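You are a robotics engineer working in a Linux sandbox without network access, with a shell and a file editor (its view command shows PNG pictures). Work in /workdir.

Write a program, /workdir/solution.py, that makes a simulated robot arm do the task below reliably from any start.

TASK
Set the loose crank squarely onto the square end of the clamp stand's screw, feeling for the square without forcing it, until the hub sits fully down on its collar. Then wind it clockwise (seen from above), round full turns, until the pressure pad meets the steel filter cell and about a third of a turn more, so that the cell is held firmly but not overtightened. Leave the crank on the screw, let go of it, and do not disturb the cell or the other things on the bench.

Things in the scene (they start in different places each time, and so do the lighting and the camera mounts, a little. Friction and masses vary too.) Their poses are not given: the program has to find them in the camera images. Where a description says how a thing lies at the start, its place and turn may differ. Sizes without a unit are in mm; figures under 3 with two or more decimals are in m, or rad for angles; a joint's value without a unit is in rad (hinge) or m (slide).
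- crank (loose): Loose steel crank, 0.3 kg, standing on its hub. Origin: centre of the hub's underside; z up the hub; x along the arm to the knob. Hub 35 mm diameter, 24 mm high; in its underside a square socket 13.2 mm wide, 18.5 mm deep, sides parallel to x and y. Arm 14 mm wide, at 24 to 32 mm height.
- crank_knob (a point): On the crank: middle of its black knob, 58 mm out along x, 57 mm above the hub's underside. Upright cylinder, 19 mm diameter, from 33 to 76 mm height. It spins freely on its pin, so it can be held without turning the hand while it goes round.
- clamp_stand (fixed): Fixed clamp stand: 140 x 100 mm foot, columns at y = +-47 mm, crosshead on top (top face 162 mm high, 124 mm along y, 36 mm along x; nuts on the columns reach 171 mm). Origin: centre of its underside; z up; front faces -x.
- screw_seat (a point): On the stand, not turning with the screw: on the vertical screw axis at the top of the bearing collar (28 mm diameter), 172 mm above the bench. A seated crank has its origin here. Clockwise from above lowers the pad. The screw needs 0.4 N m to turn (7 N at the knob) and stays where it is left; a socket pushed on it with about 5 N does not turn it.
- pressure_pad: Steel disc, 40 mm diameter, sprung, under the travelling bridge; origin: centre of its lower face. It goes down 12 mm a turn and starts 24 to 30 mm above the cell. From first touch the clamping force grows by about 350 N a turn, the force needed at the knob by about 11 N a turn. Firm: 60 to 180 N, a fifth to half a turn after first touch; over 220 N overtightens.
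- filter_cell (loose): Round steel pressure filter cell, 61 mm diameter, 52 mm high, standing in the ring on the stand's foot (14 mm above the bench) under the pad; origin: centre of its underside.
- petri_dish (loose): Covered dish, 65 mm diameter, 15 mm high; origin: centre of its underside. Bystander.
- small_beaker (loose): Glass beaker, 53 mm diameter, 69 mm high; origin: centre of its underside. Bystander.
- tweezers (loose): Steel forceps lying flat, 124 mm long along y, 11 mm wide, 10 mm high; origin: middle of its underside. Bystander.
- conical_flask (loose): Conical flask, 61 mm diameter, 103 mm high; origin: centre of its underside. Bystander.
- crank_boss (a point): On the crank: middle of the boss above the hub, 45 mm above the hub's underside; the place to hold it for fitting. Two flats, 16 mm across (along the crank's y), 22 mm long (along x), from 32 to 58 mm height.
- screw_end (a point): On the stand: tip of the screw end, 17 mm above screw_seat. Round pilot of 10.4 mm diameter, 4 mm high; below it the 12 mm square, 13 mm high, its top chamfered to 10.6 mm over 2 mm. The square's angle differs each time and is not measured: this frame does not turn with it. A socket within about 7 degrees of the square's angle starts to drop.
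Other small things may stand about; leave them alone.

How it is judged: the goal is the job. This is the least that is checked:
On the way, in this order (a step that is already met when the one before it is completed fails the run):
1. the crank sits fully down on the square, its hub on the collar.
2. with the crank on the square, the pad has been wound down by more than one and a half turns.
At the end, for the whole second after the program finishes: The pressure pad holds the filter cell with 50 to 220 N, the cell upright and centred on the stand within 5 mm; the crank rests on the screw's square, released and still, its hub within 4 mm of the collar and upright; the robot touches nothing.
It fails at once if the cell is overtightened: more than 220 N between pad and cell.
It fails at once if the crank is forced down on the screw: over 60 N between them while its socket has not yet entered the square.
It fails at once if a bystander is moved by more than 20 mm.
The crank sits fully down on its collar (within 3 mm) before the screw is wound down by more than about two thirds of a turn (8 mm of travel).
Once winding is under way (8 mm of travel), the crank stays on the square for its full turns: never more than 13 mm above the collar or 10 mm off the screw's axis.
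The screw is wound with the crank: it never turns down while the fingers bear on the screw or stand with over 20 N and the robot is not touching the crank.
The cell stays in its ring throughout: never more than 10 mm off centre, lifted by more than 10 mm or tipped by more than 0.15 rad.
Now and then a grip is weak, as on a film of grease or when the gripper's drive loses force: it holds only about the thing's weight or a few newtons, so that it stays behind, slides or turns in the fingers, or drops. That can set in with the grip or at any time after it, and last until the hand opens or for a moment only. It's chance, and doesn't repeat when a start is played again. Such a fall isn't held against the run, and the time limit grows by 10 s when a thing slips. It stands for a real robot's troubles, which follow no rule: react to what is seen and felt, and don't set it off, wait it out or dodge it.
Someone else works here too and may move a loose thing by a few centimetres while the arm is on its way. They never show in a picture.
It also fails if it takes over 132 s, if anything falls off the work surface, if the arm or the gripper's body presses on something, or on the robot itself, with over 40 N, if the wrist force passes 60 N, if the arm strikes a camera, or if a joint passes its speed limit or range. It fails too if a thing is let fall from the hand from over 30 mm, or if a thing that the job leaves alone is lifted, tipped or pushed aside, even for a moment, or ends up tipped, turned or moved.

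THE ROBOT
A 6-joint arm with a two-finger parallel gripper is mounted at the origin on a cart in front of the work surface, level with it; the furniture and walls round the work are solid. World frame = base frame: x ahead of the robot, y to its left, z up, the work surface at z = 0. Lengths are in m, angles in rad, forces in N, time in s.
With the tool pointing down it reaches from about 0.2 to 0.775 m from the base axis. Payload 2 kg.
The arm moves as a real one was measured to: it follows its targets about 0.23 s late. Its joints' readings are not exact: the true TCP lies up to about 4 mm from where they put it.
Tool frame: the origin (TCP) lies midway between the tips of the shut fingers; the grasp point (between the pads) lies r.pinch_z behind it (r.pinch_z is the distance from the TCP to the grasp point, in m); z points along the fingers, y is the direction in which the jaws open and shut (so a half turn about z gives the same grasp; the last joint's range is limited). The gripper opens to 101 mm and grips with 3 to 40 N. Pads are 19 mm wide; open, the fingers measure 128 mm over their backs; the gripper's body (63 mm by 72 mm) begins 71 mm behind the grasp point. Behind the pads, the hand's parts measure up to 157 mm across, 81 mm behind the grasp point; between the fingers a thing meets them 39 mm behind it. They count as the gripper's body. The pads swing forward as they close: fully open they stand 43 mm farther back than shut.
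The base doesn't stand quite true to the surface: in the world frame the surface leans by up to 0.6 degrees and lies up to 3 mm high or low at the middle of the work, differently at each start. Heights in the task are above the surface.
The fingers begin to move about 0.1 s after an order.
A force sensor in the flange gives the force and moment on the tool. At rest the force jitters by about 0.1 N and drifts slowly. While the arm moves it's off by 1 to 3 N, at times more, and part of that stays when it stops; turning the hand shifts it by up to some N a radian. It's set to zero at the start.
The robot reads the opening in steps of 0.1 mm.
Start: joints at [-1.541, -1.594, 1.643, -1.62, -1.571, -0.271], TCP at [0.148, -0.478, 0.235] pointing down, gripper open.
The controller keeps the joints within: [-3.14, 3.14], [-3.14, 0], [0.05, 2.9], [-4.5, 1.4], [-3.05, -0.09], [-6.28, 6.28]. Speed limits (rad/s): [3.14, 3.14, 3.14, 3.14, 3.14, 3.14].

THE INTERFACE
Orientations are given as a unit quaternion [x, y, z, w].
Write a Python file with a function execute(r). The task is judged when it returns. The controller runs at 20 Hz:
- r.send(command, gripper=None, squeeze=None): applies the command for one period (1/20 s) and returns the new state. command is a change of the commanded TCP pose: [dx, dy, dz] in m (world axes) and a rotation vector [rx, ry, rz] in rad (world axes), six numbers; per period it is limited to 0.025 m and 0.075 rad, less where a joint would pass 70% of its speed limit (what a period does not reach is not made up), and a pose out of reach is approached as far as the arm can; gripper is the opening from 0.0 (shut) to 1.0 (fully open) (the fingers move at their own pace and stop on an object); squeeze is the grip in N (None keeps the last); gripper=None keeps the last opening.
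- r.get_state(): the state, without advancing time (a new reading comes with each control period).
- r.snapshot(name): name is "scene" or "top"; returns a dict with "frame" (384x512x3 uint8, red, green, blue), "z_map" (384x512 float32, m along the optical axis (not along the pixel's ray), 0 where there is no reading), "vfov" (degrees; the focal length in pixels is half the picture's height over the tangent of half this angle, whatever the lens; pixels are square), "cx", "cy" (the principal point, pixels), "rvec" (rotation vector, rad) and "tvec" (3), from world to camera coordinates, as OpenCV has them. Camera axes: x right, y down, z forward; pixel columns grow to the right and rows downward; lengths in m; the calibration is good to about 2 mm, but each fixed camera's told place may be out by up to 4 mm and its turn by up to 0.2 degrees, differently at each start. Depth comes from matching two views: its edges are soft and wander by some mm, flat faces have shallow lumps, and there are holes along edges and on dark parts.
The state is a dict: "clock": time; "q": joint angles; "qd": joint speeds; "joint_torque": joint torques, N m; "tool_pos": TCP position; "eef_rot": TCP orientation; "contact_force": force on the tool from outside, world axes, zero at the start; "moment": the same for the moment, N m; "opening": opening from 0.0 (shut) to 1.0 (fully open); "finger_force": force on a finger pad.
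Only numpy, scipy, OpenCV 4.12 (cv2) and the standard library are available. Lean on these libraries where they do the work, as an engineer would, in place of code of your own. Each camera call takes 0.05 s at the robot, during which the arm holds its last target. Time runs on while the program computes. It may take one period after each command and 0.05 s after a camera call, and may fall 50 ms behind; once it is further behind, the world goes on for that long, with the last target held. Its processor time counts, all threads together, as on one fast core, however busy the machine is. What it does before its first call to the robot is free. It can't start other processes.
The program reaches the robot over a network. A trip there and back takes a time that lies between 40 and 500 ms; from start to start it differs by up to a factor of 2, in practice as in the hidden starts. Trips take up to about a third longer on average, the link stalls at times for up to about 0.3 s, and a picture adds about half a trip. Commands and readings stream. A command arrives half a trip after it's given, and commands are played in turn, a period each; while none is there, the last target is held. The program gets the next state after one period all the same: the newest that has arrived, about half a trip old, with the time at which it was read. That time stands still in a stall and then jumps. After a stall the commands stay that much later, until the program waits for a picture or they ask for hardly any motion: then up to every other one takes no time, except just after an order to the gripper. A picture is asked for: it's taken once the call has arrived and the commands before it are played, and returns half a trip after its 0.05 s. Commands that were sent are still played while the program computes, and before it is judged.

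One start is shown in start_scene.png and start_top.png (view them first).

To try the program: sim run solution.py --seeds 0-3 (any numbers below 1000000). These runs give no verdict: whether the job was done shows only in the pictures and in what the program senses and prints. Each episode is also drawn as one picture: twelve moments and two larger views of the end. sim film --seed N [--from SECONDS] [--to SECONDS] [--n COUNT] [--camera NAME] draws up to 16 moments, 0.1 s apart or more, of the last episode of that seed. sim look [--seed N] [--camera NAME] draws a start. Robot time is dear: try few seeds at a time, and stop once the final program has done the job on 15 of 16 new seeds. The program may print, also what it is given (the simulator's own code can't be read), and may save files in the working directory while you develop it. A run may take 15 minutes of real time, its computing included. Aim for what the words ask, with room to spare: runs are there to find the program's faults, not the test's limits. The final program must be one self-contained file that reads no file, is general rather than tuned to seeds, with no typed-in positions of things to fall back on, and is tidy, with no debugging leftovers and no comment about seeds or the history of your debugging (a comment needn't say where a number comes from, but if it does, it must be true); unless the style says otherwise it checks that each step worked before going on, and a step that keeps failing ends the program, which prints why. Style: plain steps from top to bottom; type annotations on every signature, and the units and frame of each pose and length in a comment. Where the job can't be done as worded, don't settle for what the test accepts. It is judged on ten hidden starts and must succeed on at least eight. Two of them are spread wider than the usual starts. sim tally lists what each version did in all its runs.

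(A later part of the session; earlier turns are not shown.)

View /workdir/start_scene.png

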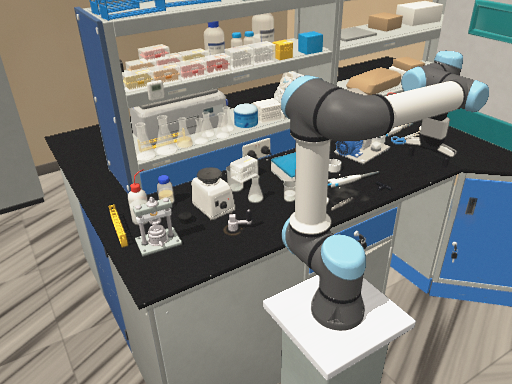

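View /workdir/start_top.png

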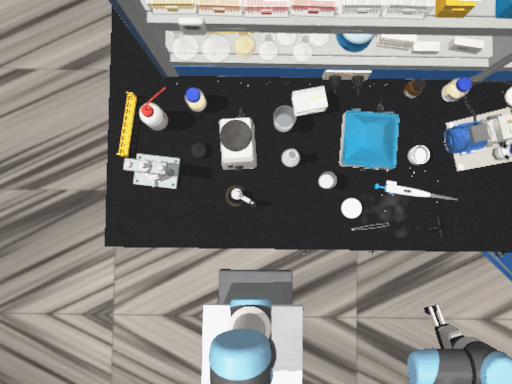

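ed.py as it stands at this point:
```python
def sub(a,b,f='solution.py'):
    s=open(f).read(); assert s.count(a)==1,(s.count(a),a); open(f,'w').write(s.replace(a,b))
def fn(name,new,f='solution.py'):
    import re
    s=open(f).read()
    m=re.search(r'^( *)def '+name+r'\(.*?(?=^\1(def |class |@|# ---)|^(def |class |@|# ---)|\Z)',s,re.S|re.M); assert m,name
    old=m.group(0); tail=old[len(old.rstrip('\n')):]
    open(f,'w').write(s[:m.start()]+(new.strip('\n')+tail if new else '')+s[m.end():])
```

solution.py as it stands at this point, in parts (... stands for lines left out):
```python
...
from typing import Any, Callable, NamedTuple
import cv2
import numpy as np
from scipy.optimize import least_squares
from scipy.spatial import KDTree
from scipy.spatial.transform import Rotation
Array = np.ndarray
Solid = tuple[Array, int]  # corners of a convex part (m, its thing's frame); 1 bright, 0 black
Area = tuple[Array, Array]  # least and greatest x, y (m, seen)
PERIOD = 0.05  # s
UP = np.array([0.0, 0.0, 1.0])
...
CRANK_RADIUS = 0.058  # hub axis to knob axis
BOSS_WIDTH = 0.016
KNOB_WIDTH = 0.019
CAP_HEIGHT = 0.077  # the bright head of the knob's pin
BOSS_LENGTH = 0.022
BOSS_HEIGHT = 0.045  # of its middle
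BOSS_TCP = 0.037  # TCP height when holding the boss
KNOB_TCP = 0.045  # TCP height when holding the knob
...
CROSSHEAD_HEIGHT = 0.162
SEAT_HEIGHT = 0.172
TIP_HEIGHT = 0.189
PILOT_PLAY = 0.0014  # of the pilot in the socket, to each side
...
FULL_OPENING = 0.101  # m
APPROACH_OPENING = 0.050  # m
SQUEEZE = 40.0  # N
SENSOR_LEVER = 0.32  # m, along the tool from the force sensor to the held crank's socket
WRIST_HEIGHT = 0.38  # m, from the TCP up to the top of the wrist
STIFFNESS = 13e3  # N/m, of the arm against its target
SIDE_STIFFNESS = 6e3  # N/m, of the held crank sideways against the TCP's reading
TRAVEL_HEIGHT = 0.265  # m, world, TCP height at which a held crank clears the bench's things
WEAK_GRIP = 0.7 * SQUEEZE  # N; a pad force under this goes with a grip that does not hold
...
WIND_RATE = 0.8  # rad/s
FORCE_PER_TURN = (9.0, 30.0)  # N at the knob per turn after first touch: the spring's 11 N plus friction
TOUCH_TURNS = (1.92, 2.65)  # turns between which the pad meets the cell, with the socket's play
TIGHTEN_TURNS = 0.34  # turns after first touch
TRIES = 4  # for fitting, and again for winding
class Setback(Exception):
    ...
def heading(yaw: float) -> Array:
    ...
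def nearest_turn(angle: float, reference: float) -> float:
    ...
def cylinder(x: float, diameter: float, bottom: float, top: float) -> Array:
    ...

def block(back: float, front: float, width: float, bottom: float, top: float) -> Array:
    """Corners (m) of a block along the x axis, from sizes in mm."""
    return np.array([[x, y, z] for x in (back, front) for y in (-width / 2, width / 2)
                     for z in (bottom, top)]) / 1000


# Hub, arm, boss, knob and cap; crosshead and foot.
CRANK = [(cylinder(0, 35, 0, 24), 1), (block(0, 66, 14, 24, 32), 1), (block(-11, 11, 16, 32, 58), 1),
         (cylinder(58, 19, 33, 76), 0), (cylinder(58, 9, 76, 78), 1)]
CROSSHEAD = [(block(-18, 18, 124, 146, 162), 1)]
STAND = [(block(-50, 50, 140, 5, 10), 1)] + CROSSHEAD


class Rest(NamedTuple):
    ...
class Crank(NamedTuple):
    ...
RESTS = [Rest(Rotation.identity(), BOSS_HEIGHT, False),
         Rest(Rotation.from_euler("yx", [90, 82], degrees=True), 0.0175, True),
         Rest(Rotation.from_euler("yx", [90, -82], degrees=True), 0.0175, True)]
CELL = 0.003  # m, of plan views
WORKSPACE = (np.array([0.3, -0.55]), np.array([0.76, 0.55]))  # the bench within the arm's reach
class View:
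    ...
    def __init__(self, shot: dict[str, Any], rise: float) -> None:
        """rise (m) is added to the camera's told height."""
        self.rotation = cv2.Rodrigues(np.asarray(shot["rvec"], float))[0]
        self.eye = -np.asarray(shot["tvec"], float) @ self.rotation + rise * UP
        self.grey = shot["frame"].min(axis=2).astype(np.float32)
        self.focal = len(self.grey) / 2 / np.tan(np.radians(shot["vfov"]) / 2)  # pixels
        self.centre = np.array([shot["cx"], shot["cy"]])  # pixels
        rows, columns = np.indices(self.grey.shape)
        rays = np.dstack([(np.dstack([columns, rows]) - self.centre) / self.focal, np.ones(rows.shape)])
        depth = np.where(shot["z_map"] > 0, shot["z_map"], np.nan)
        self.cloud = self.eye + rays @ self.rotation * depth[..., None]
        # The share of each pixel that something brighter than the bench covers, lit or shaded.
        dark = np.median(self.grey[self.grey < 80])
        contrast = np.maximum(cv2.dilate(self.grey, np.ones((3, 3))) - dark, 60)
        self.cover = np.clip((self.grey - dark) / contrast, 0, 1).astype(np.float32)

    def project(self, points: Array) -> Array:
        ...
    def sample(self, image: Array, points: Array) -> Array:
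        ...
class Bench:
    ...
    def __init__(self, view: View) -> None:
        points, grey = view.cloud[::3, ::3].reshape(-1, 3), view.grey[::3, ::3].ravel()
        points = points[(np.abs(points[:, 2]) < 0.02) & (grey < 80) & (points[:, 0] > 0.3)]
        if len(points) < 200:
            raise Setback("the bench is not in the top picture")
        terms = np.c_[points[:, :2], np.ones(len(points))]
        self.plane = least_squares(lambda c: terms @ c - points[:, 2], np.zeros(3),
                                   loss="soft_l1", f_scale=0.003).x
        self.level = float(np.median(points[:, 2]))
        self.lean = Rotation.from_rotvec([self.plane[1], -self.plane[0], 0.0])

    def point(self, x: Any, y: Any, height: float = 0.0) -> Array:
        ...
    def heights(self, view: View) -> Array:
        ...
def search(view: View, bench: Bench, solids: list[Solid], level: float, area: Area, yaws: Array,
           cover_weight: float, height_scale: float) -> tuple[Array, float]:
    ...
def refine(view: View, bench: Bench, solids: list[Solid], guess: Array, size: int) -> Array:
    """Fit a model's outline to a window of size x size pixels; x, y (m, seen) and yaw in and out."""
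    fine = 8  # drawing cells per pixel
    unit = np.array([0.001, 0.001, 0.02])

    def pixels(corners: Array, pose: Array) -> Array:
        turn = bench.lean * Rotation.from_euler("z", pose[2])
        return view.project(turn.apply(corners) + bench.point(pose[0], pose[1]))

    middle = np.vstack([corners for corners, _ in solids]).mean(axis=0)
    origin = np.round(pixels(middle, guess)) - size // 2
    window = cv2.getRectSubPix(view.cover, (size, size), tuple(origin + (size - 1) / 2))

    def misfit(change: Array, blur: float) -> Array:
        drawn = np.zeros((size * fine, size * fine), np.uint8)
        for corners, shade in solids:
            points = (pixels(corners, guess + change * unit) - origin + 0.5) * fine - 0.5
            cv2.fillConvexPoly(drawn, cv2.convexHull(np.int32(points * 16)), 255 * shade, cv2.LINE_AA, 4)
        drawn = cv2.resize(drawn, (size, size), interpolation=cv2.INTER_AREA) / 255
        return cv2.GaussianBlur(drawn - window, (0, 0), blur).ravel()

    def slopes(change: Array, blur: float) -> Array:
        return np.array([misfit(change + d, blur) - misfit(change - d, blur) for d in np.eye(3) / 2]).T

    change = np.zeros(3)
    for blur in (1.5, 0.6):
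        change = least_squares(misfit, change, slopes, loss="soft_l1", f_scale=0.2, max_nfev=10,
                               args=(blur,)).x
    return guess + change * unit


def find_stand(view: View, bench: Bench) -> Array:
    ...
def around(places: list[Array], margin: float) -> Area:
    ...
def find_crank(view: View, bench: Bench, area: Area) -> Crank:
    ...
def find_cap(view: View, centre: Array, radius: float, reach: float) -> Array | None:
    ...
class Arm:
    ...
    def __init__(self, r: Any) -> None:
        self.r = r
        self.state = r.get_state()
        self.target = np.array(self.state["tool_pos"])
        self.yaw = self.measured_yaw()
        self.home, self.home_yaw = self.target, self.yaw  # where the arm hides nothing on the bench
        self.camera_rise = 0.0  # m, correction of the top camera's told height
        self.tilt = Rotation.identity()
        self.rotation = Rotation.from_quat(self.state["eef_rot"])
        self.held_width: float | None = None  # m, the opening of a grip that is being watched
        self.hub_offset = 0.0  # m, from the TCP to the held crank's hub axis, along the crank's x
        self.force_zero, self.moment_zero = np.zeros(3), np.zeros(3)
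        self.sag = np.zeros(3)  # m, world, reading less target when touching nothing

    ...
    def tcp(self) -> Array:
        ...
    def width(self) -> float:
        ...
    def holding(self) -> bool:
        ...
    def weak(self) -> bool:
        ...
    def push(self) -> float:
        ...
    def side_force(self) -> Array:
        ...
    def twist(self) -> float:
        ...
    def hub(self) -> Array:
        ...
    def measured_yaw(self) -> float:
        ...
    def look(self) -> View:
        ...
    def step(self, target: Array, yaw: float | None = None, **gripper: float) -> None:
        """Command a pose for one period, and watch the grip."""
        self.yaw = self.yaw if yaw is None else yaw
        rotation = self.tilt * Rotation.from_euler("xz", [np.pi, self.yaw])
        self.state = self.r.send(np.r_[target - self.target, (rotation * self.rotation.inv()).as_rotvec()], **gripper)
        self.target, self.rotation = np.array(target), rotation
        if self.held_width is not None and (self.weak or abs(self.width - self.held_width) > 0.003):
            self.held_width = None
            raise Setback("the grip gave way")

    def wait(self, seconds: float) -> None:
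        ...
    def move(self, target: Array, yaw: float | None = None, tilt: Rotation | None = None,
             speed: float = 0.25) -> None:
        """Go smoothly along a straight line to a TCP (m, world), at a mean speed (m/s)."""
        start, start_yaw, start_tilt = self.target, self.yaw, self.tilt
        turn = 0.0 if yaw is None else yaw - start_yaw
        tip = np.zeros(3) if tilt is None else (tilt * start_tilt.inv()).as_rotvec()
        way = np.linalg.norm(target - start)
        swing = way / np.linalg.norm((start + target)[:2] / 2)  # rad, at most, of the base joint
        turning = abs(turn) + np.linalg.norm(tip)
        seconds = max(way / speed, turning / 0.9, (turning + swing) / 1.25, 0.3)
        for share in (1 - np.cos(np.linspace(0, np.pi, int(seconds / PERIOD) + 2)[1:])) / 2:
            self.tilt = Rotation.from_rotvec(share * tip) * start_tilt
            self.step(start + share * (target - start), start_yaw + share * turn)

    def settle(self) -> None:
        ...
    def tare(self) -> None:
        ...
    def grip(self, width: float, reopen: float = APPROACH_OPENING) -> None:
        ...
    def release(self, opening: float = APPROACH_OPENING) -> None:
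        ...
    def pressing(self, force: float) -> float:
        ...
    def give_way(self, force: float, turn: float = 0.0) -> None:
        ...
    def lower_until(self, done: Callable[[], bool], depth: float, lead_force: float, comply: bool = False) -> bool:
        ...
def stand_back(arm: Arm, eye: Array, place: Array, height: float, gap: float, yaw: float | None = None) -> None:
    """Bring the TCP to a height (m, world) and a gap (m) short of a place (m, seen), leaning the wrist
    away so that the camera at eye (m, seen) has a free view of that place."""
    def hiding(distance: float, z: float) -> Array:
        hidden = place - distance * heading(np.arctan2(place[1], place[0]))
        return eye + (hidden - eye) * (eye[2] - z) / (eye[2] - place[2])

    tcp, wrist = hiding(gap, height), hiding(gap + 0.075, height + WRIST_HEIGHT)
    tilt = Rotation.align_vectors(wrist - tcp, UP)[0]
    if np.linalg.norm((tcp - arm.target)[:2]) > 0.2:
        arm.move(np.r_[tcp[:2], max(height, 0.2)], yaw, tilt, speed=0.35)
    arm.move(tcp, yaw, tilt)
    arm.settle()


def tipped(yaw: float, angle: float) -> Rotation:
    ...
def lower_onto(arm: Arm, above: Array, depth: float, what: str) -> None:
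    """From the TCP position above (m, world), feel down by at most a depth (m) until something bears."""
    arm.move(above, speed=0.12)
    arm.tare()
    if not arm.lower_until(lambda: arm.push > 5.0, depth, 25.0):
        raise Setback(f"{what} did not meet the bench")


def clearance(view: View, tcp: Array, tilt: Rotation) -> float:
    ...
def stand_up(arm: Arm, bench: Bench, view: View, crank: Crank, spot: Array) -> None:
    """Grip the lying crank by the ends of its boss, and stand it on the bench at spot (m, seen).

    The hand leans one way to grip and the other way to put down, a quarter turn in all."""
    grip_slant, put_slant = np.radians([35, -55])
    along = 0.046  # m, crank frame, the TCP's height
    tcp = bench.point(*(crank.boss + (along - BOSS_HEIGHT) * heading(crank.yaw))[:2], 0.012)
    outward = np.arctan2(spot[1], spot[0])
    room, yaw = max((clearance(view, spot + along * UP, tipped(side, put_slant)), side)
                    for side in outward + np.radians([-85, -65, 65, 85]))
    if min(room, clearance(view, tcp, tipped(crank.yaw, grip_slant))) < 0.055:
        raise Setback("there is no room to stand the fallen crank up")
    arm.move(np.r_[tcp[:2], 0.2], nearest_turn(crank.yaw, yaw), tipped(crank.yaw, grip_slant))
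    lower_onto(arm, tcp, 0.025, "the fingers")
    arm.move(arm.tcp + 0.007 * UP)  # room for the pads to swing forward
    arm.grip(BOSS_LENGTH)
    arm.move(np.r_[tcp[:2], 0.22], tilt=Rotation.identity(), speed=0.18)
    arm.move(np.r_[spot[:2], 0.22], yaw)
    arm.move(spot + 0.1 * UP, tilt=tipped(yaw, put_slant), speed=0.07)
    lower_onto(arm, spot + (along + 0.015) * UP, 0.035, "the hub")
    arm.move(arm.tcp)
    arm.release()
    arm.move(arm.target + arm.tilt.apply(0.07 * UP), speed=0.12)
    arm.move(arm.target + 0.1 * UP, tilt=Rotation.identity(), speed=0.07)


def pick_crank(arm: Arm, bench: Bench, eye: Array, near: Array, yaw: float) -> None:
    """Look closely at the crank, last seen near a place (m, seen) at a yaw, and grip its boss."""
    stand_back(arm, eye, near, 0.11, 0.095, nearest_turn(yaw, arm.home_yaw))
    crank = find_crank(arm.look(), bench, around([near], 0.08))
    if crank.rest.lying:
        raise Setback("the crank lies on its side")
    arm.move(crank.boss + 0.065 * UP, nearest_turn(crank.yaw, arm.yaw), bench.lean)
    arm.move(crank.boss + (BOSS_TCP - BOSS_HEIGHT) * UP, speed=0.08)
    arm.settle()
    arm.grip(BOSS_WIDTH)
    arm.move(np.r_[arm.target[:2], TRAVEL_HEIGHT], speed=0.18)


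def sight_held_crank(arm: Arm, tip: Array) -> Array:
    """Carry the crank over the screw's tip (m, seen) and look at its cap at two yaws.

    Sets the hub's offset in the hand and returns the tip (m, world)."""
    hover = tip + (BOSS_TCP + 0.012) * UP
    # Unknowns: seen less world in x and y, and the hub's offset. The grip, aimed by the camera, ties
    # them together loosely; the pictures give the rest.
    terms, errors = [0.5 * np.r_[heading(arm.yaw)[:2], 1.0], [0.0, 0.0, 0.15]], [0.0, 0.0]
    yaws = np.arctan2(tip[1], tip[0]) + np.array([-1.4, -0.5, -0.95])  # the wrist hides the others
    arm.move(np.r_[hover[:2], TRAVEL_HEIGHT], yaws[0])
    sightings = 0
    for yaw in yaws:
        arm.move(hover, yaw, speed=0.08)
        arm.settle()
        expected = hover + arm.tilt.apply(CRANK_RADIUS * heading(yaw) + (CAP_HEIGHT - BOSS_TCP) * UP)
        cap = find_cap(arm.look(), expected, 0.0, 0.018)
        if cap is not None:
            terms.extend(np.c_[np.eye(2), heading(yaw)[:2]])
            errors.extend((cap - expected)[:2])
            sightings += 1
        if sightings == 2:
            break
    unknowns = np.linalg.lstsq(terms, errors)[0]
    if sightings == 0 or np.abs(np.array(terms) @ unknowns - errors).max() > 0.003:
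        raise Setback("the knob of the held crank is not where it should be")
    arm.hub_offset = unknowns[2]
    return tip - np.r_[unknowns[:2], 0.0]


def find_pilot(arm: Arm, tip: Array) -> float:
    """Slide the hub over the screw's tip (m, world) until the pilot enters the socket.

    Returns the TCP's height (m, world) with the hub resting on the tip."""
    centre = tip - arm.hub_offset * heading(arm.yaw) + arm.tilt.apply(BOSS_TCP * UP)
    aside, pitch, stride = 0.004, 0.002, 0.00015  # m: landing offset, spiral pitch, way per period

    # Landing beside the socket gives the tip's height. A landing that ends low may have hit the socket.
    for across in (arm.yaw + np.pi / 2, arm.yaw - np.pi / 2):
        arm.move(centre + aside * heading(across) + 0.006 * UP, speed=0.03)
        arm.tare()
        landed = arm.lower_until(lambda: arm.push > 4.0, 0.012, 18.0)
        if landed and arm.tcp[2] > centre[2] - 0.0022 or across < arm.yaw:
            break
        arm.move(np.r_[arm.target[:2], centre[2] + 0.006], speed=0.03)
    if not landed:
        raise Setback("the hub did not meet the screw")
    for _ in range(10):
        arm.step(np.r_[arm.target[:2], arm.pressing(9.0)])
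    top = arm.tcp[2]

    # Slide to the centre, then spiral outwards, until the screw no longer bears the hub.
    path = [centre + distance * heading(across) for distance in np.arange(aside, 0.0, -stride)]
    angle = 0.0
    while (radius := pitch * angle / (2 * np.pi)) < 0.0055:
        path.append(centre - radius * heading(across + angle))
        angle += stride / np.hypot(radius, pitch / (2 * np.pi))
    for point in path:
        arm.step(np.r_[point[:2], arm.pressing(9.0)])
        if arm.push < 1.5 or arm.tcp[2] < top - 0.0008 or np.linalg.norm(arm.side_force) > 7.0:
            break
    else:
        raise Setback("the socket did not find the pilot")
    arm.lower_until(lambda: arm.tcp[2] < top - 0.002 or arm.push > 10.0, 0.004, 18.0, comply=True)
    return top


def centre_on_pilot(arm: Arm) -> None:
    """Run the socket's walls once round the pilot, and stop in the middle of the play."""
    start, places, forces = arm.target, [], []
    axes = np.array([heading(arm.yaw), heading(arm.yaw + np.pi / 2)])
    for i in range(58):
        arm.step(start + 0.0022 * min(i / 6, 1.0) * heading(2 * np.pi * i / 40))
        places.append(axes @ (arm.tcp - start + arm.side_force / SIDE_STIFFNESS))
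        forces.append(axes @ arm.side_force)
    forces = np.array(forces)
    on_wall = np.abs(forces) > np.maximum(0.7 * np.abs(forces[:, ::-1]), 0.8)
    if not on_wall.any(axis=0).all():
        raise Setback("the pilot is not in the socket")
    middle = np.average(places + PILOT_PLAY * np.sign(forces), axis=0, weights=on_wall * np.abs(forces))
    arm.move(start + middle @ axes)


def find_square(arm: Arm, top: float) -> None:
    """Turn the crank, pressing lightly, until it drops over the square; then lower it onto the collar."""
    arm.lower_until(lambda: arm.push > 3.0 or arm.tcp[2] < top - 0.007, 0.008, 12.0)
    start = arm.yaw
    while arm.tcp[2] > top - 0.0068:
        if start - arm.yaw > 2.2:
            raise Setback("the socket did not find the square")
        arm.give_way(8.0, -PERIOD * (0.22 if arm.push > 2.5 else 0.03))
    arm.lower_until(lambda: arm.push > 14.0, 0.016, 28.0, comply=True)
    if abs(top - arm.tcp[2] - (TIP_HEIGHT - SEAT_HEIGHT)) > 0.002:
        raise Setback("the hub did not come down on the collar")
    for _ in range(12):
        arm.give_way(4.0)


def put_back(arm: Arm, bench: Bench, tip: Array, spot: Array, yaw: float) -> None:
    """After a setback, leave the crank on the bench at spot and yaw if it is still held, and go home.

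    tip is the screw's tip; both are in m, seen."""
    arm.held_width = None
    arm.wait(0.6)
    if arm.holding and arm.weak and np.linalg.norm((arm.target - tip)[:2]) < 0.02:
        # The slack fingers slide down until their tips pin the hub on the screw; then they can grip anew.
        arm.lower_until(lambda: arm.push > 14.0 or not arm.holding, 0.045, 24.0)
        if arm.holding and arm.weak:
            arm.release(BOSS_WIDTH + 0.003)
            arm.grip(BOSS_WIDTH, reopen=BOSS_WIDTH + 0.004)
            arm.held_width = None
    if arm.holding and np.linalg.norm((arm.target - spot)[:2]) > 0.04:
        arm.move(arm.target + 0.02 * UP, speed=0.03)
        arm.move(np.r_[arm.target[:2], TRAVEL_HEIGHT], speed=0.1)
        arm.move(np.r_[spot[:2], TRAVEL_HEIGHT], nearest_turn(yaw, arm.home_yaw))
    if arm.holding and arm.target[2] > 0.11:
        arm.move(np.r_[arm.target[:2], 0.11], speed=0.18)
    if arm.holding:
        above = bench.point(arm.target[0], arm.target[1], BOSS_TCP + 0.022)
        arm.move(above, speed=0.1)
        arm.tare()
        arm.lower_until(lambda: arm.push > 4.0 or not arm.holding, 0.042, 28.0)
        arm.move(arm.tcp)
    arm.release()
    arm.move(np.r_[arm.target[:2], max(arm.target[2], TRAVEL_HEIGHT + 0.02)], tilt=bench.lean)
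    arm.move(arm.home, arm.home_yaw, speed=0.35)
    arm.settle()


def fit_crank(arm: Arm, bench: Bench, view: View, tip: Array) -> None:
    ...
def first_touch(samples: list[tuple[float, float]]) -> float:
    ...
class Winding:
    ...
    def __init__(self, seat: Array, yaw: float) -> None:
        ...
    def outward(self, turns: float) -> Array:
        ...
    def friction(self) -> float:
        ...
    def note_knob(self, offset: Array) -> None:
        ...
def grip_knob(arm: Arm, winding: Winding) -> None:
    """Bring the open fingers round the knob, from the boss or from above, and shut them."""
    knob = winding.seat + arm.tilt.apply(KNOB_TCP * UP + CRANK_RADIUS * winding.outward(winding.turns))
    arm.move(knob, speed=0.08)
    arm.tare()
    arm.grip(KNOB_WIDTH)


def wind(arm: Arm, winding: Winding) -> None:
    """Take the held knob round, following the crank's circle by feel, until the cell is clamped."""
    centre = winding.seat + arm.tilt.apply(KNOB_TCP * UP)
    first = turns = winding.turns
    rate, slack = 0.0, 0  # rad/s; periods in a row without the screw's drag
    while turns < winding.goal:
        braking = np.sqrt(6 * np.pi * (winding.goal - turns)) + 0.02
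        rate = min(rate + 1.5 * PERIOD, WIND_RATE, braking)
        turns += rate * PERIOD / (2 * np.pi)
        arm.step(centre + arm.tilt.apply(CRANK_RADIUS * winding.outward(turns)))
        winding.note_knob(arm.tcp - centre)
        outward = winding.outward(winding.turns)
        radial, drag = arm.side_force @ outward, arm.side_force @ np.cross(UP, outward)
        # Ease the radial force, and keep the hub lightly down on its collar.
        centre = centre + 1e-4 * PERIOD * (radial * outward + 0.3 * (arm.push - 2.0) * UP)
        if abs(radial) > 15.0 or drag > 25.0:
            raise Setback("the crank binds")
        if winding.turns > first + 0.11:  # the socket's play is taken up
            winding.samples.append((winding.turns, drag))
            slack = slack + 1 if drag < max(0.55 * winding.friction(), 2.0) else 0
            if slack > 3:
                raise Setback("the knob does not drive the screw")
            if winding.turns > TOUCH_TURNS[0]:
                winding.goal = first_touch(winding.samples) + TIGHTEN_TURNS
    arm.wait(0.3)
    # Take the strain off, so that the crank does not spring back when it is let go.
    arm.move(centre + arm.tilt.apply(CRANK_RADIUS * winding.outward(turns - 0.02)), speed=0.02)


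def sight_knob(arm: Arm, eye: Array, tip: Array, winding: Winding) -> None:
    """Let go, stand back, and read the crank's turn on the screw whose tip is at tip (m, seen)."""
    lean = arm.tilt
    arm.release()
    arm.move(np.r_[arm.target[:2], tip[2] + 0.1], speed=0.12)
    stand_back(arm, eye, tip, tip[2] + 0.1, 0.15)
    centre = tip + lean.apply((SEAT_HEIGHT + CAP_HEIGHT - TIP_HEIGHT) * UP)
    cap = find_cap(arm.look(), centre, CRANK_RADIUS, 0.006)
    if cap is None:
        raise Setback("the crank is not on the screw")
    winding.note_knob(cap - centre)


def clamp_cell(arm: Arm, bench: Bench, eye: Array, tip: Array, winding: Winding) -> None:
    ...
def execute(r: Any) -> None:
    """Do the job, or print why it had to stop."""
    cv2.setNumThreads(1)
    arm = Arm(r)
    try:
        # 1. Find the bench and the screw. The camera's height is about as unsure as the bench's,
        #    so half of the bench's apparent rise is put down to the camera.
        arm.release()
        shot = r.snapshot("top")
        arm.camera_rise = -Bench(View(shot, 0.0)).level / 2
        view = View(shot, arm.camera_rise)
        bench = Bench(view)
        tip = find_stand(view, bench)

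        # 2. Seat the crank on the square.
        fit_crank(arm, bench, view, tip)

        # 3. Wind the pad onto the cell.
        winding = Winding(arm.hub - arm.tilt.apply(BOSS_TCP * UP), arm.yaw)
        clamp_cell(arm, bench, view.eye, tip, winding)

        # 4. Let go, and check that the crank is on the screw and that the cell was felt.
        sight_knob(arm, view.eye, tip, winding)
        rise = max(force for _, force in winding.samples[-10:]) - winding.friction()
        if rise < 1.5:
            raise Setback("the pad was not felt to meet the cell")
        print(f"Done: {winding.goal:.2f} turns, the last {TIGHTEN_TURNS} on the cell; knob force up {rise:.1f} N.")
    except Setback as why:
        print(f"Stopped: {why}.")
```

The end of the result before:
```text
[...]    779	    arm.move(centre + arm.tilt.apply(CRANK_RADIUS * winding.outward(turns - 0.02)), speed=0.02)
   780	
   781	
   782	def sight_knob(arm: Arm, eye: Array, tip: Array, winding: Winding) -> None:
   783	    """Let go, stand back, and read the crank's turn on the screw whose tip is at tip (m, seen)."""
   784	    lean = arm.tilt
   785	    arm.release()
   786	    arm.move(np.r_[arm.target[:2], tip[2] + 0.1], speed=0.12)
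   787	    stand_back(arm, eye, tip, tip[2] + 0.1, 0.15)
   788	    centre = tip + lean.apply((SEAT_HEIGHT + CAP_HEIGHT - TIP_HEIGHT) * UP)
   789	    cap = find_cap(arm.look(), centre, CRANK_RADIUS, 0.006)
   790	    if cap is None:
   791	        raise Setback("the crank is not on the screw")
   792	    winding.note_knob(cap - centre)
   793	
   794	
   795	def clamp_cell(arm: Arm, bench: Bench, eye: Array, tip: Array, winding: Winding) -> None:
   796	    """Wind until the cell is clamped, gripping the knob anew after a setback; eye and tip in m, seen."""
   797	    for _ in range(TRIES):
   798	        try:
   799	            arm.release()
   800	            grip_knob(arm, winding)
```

```bash
cd /workdir; python3 - <<'E'
from ed import *
s=open('solution.py').read().replace('speed=0.35','speed=0.3');open('solution.py','w').write(s)
sub('''        arm.move(centre + aside * heading(across) + 0.006 * UP, speed=0.03)
        arm.tare()
        landed = arm.lower_until(lambda: arm.push > 4.0, 0.012, 18.0)
        if landed and arm.tcp[2] > centre[2] - 0.0022 or across < arm.yaw:
            break
        arm.move(np.r_[arm.target[:2], centre[2] + 0.006], speed=0.03)
''','''        above = centre + aside * heading(across) + 0.006 * UP  # m, world
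        if arm.target[2] < above[2]:
            arm.move(np.r_[arm.target[:2], above[2]], speed=0.03)
        arm.move(above, speed=0.03)
        arm.tare()
        landed = arm.lower_until(lambda: arm.push > 4.0, depth=0.012, lead_force=18.0)
        if landed and arm.tcp[2] > centre[2] - 0.0022:
            break
''')
sub("arm.push > 10.0, 0.004, 18.0,","arm.push > 10.0, depth=0.004, lead_force=18.0,")
sub("top - 0.007, 0.008, 12.0)","top - 0.007, depth=0.008, lead_force=12.0)")
sub("14.0, 0.016, 28.0,","14.0, depth=0.016, lead_force=28.0,")
sub("holding, 0.045, 24.0)","holding, depth=0.045, lead_force=24.0)")
sub("holding, 0.042, 28.0)","holding, depth=0.042, lead_force=28.0)")
sub("5.0, depth, 25.0)","5.0, depth, lead_force=25.0)")
sub("near, 0.11, 0.095, nearest","near, height=0.11, gap=0.095, yaw=nearest")
sub("tip, tip[2] + 0.1, 0.15)","tip, height=tip[2] + 0.1, gap=0.15)")
sub('''at a yaw, and grip its boss."""''','''at a yaw, and lift it by its boss.

    eye is the camera's place (m, seen)."""''')
sub("(BOSS_TCP + 0.012) * UP\n","(BOSS_TCP + 0.012) * UP  # m, world, TCP with the hub clear of the tip\n")
sub("-0.95])  # the wrist hides the others","-0.95])  # yaws at which the cap is in view")
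sub("(CAP_HEIGHT - BOSS_TCP) * UP)\n","(CAP_HEIGHT - BOSS_TCP) * UP)  # m, world\n")
sub("heading(arm.yaw) + arm.tilt.apply(BOSS_TCP * UP)\n","heading(arm.yaw) + arm.tilt.apply(BOSS_TCP * UP)  # m, world, for the TCP\n")
sub("start, places, forces = arm.target, [], []\n","start = arm.target  # m, world\n    places, forces = [], []  # m from the start and N, along the crank's x and y\n")
sub('''then lower it onto the collar."""
''','''then lower it onto the collar.

    top is the TCP's height (m, world) with the hub on the screw's tip."""
''')
sub("    while arm.tcp[2] > top - 0.0068:\n","    while arm.tcp[2] > top - 0.0068:  # m: past the pilot and the square's chamfer\n")
sub("BOSS_TCP + 0.022)\n","BOSS_TCP + 0.022)  # m, seen\n")
sub("winding.outward(winding.turns))\n    arm.move(knob","winding.outward(winding.turns))  # m, world\n    arm.move(knob")
sub("centre = winding.seat + arm.tilt.apply(KNOB_TCP * UP)\n","centre = winding.seat + arm.tilt.apply(KNOB_TCP * UP)  # m, world, of the TCP's circle\n")
sub("- turns)) + 0.02\n","- turns)) + 0.02  # rad/s from which it can stop at the goal\n")
sub("np.cross(UP, outward)\n","np.cross(UP, outward)  # N\n")
sub("- TIP_HEIGHT) * UP)\n","- TIP_HEIGHT) * UP)  # m, seen, of the cap's circle\n")
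sub('''on the screw whose tip is at tip (m, seen)."""
    lean''','''on the screw; eye and tip in m, seen."""
    lean''')
sub("self.home_yaw = self.target, self.yaw  # where the arm hides nothing on the bench","self.home_yaw = self.target, self.yaw  # m, world; the start, clear of the camera's view")
sub("np.zeros(3), np.zeros(3)\n","np.zeros(3), np.zeros(3)  # N and N m, world\n")
sub("# rad, at most, of the base joint","# rad, roughly, of the base joint")
sub('"""Command a pose for one period,','"""Command a TCP (m, world) and yaw for one period,')
sub("crank.yaw))[:2], 0.012)\n","crank.yaw))[:2], 0.012)  # m, seen\n")
sub("tcp, wrist = hiding(gap, height), hiding(gap + 0.075, height + WRIST_HEIGHT)\n","tcp, wrist = hiding(gap, height), hiding(gap + 0.075, height + WRIST_HEIGHT)  # m, seen\n")
sub("unit = np.array([0.001, 0.001, 0.02])\n","unit = np.array([0.001, 0.001, 0.02])  # m, m, rad\n")
sub("np.asarray(shot[\"tvec\"], float) @ self.rotation + rise * UP\n","np.asarray(shot[\"tvec\"], float) @ self.rotation + rise * UP  # the camera's place\n")
sub("self.level = float(np.median(points[:, 2]))\n","self.level = float(np.median(points[:, 2]))  # its typical z\n")
sub("# Hub, arm, boss, knob and cap; crosshead and foot.","# In mm: hub, arm, boss, knob and cap in the crank frame; crosshead and foot in the stand frame.")
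sub("tip = find_stand(view, bench)\n","tip = find_stand(view, bench)  # m, seen\n")
E
awk 'length>120' solution.py; sed -n '110,135p;386,545p;800,860p' solution.py; sim run solution.py --seeds 100-107
```

```text


# On its hub, or on either side.
RESTS = [Rest(Rotation.identity(), BOSS_HEIGHT, False),
         Rest(Rotation.from_euler("yx", [90, 82], degrees=True), 0.0175, True),
         Rest(Rotation.from_euler("yx", [90, -82], degrees=True), 0.0175, True)]

CELL = 0.003  # m, of plan views
WORKSPACE = (np.array([0.3, -0.55]), np.array([0.76, 0.55]))  # the bench within the arm's reach


class View:
    """One camera picture with its geometry; points are in the seen frame, m."""

    def __init__(self, shot: dict[str, Any], rise: float) -> None:
        """rise (m) is added to the camera's told height."""
        self.rotation = cv2.Rodrigues(np.asarray(shot["rvec"], float))[0]
        self.eye = -np.asarray(shot["tvec"], float) @ self.rotation + rise * UP  # the camera's place
        self.grey = shot["frame"].min(axis=2).astype(np.float32)
        self.focal = len(self.grey) / 2 / np.tan(np.radians(shot["vfov"]) / 2)  # pixels
        self.centre = np.array([shot["cx"], shot["cy"]])  # pixels
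        rows, columns = np.indices(self.grey.shape)
        rays = np.dstack([(np.dstack([columns, rows]) - self.centre) / self.focal, np.ones(rows.shape)])
        depth = np.where(shot["z_map"] > 0, shot["z_map"], np.nan)
        self.cloud = self.eye + rays @ self.rotation * depth[..., None]
        # The share of each pixel that something brighter than the bench covers, lit or shaded.
    def settle(self) -> None:
        """Wait in free space for the arm to stop, and make up any motion that the controller cut off."""
        for _ in range(3):
            sent = self.state["clock"]
            for _ in range(50):
                self.step(self.target)
                rotation = Rotation.from_quat(self.state["eef_rot"])
                there = (np.linalg.norm(self.tcp - self.target) < 0.0015
                         and (rotation * self.rotation.inv()).magnitude() < 0.01)
                if np.abs(self.state["qd"]).max() < 0.01 and (there or self.state["clock"] > sent + 1.5):
                    break
            if there:
                return
            goal, self.target = self.target, self.tcp
            yaw, self.yaw = self.yaw, nearest_turn(self.measured_yaw(), self.yaw)
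            self.rotation = rotation
            self.move(goal, yaw, speed=0.1)
        raise Setback("the arm does not reach its target")

    def tare(self) -> None:
        """Zero the force, moment and sag, at rest and touching nothing."""
        self.settle()
        self.wait(0.15)
        states = []
        for _ in range(5):
            self.step(self.target)
            states.append(self.state)
        self.force_zero = np.mean([s["contact_force"] for s in states], axis=0)
        self.moment_zero = np.mean([s["moment"] for s in states], axis=0)
        self.sag = self.state["tool_pos"] - self.target

    def grip(self, width: float, reopen: float = APPROACH_OPENING) -> None:
        """Shut the fingers on a part of this width (m), and watch the grip from then on.

        If the grip is weak, open to reopen (m) and try again."""
        for _ in range(3):
            self.step(self.target, gripper=0.0, squeeze=SQUEEZE)
            widths = [self.width]
            for _ in range(50):
                self.step(self.target)
                widths.append(self.width)
                shut = self.width < widths[0] - 0.0015 and self.state["finger_force"] > 1.0
                if shut and len(widths) > 6 and np.ptp(widths[-6:]) < 0.0003:
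                    break
            if not -0.0025 < self.width - width < 0.001:
                raise Setback(f"the fingers shut to {self.width * 1000:.1f} mm on a part of {width * 1000:.0f} mm")
            if not self.weak:
                self.held_width = self.width
                return
            self.release(reopen)
        raise Setback("the grip stays weak")

    def release(self, opening: float = APPROACH_OPENING) -> None:
        """Set the fingers to an opening (m) and wait for them."""
        self.held_width = None
        self.step(self.target, gripper=opening / FULL_OPENING)
        for _ in range(50):
            if self.width > opening - 0.0015:
                return
            self.step(self.target)
        raise Setback("the fingers do not open")

    def pressing(self, force: float) -> float:
        """Next target height (m, world): sinks slowly and never leads the reading by more
        than gives this force (N), so the delay of the link cannot make it press harder."""
        return max(self.target[2] - 0.008 * PERIOD, self.tcp[2] - force / STIFFNESS)

    def give_way(self, force: float, turn: float = 0.0) -> None:
        """For one period, press with a force (N) and turn about the hub's axis by turn (rad),
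        while easing the side force and the twist on the crank."""
        yaw = self.yaw + turn + 0.2 * PERIOD * (self.twist - np.clip(self.twist, -0.05, 0.05))
        hub = self.target + self.hub_offset * heading(self.yaw)
        hub += 0.06 * (self.hub + self.side_force / SIDE_STIFFNESS - hub)
        level = hub - self.hub_offset * heading(yaw)
        self.step(np.r_[level[:2], self.pressing(force)], yaw)

    def lower_until(self, done: Callable[[], bool], depth: float, lead_force: float, comply: bool = False) -> bool:
        """Sink by at most a depth (m), pressing with at most lead_force (N); whether done() came true."""
        floor = self.target[2] - depth
        for _ in range(300):
            if done():
                return True
            if self.tcp[2] < floor:
                break
            if comply:
                self.give_way(lead_force)
            else:
                self.step(np.r_[self.target[:2], self.pressing(lead_force)])
        return False


# ---------------------------------------------------------------- the job

def stand_back(arm: Arm, eye: Array, place: Array, height: float, gap: float, yaw: float | None = None) -> None:
    """Bring the TCP to a height (m, world) and a gap (m) short of a place (m, seen), leaning the wrist
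    away so that the camera at eye (m, seen) has a free view of that place."""
    def hiding(distance: float, z: float) -> Array:
        hidden = place - distance * heading(np.arctan2(place[1], place[0]))
        return eye + (hidden - eye) * (eye[2] - z) / (eye[2] - place[2])

    tcp, wrist = hiding(gap, height), hiding(gap + 0.075, height + WRIST_HEIGHT)  # m, seen
    tilt = Rotation.align_vectors(wrist - tcp, UP)[0]
    if np.linalg.norm((tcp - arm.target)[:2]) > 0.2:
        arm.move(np.r_[tcp[:2], max(height, 0.2)], yaw, tilt, speed=0.3)
    arm.move(tcp, yaw, tilt)
    arm.settle()


def tipped(yaw: float, angle: float) -> Rotation:
    """The rotation that tips the vertical towards a yaw by an angle."""
    return Rotation.from_rotvec(angle * heading(yaw + np.pi / 2))


def lower_onto(arm: Arm, above: Array, depth: float, what: str) -> None:
    """From the TCP position above (m, world), feel down by at most a depth (m) until something bears."""
    arm.move(above, speed=0.12)
    arm.tare()
    if not arm.lower_until(lambda: arm.push > 5.0, depth, lead_force=25.0):
        raise Setback(f"{what} did not meet the bench")


def clearance(view: View, tcp: Array, tilt: Rotation) -> float:
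    """Least distance (m) from the axis of a hand at tcp (m, seen) to tall things; 0 if too near the base."""
    axis = tcp + np.outer(np.arange(0.09, WRIST_HEIGHT, 0.03), tilt.apply(UP))
    if np.linalg.norm(axis[-1, :2]) < 0.3:
        return 0.0
    tall = view.cloud[np.nan_to_num(view.cloud[..., 2]) > 0.05]
    return float(KDTree(tall).query(axis)[0].min())


def stand_up(arm: Arm, bench: Bench, view: View, crank: Crank, spot: Array) -> None:
    """Grip the lying crank by the ends of its boss, and stand it on the bench at spot (m, seen).

    The hand leans one way to grip and the other way to put down, a quarter turn in all."""
    grip_slant, put_slant = np.radians([35, -55])
    along = 0.046  # m, crank frame, the TCP's height
    tcp = bench.point(*(crank.boss + (along - BOSS_HEIGHT) * heading(crank.yaw))[:2], 0.012)  # m, seen
    outward = np.arctan2(spot[1], spot[0])
    room, yaw = max((clearance(view, spot + along * UP, tipped(side, put_slant)), side)
                    for side in outward + np.radians([-85, -65, 65, 85]))
    if min(room, clearance(view, tcp, tipped(crank.yaw, grip_slant))) < 0.055:
        raise Setback("there is no room to stand the fallen crank up")
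    arm.move(np.r_[tcp[:2], 0.2], nearest_turn(crank.yaw, yaw), tipped(crank.yaw, grip_slant))
    lower_onto(arm, tcp, 0.025, "the fingers")
    arm.move(arm.tcp + 0.007 * UP)  # room for the pads to swing forward
    arm.grip(BOSS_LENGTH)
    arm.move(np.r_[tcp[:2], 0.22], tilt=Rotation.identity(), speed=0.18)
    arm.move(np.r_[spot[:2], 0.22], yaw)
    arm.move(spot + 0.1 * UP, tilt=tipped(yaw, put_slant), speed=0.07)
    lower_onto(arm, spot + (along + 0.015) * UP, 0.035, "the hub")
    arm.move(arm.tcp)
    arm.release()
    arm.move(arm.target + arm.tilt.apply(0.07 * UP), speed=0.12)
    arm.move(arm.target + 0.1 * UP, tilt=Rotation.identity(), speed=0.07)


def pick_crank(arm: Arm, bench: Bench, eye: Array, near: Array, yaw: float) -> None:
    """Look closely at the crank, last seen near a place (m, seen) at a yaw, and lift it by its boss.

    eye is the camera's place (m, seen)."""


def clamp_cell(arm: Arm, bench: Bench, eye: Array, tip: Array, winding: Winding) -> None:
    """Wind until the cell is clamped, gripping the knob anew after a setback; eye and tip in m, seen."""
    for _ in range(TRIES):
        try:
            arm.release()
            grip_knob(arm, winding)
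            wind(arm, winding)
            return
        except Setback as why:
            print(f"Winding: {why}.")
        sight_knob(arm, eye, tip, winding)
        winding.samples = [sample for sample in winding.samples if sample[0] < winding.turns - 0.03]
        arm.move(winding.seat + 0.115 * UP + CRANK_RADIUS * winding.outward(winding.turns), tilt=bench.lean)
    raise Setback("the screw could not be wound down")


def execute(r: Any) -> None:
    """Do the job, or print why it had to stop."""
    cv2.setNumThreads(1)
    arm = Arm(r)
    try:
        # 1. Find the bench and the screw. The camera's height is about as unsure as the bench's,
        #    so half of the bench's apparent rise is put down to the camera.
        arm.release()
        shot = r.snapshot("top")
        arm.camera_rise = -Bench(View(shot, 0.0)).level / 2
        view = View(shot, arm.camera_rise)
        bench = Bench(view)
        tip = find_stand(view, bench)  # m, seen

        # 2. Seat the crank on the square.
        fit_crank(arm, bench, view, tip)

        # 3. Wind the pad onto the cell.
        winding = Winding(arm.hub - arm.tilt.apply(BOSS_TCP * UP), arm.yaw)
        clamp_cell(arm, bench, view.eye, tip, winding)

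        # 4. Let go, and check that the crank is on the screw and that the cell was felt.
        sight_knob(arm, view.eye, tip, winding)
        rise = max(force for _, force in winding.samples[-10:]) - winding.friction()
        if rise < 1.5:
            raise Setback("the pad was not felt to meet the cell")
        print(f"Done: {winding.goal:.2f} turns, the last {TIGHTEN_TURNS} on the cell; knob force up {rise:.1f} N.")
    except Setback as why:
        print(f"Stopped: {why}.")
seed 100: ran (65.51 s, 0.77 s of it while the program computed)
  peaks (forces smoothed over 0.04 s; joint_speed as a share of its limit): {'wrist_N': 20.03, 'joint_speed': 0.4}
  printed:
    Done: 2.55 turns, the last 0.34 on the cell; knob force up 5.7 N.
seed 101: stopped at 142.01 s: out of time (142.01 s, 1.56 s of it while the program computed)
  peaks (forces smoothed over 0.04 s; joint_speed as a share of its limit): {'wrist_N': 24.28, 'joint_speed': 0.61}
  printed:
    Fitting: the socket did not find the square.
    Fitting: the socket did not find the square.
seed 102: ran (60.48 s, 0.94 s of it while the program computed)
  peaks (forces smoothed over 0.04 s; joint_speed as a share of its limit): {'wrist_N': 26.22, 'joint_speed': 0.6}; upsets: ['crank was moved 26 mm at 3.3 s']
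  printed:
    Done: 2.41 turns, the last 0.34 on the cell; knob force up 5.4 N.
seed 103: ran (67.96 s, 0.73 s of it while the program computed)
  peaks (forces smoothed over 0.04 s; joint_speed as a share of its limit): {'wrist_N': 23.5, 'joint_speed': 0.62}; upsets: ['crank was moved 18 mm at 3.3 s']
  printed:
    Done: 2.55 turns, the last 0.34 on the cell; knob force up 5.1 N.
seed 104: ran (62.2 s, 0.7 s of it while the program computed)
  peaks (forces smoothed over 0.04 s; joint_speed as a share of its limit): {'wrist_N': 24.36, 'joint_speed': 0.57}
  printed:
    Done: 2.58 turns, the last 0.34 on the cell; knob force up 5.7 N.
seed 105: ran (61.03 s, 0.82 s of it while the program computed)
  peaks (forces smoothed over 0.04 s; joint_speed as a share of its limit): {'wrist_N': 18.34, 'joint_speed': 0.49}; upsets: ['crank was moved 29 mm at 3.4 s']
  printed:
    Done: 2.60 turns, the last 0.34 on the cell; knob force up 5.7 N.
seed 106: stopped at 132.01 s: out of time (132.01 s, 1.32 s of it while the program computed)
  peaks (forces smoothed over 0.04 s; joint_speed as a share of its limit): {'wrist_N': 22.42, 'joint_speed': 0.56}
  printed:
    Fitting: the socket did not find the square.
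    Fitting: the socket did not find the square.
seed 107: ran (62.48 s, 0.72 s of it while the program computed)
  peaks (forces smoothed over 0.04 s; joint_speed as a share of its limit): {'wrist_N': 25.12, 'joint_speed': 0.41}
  printed:
    Done: 2.83 turns, the last 0.34 on the cell; knob force up 5.4 N.
seed 100 drawn, picture: /workdir/pics/film_42_100.png
seed 101 drawn, picture: /workdir/pics/film_42_101.png
seed 102 drawn, picture: /workdir/pics/film_42_102.png
seed 103 drawn, picture: /workdir/pics/film_42_103.png
seed 104 drawn, picture: /workdir/pics/film_42_104.png
seed 105 drawn, picture: /workdir/pics/film_42_105.png
seed 106 drawn, picture: /workdir/pics/film_42_106.png
seed 107 drawn, picture: /workdir/pics/film_42_107.png
8 run
```

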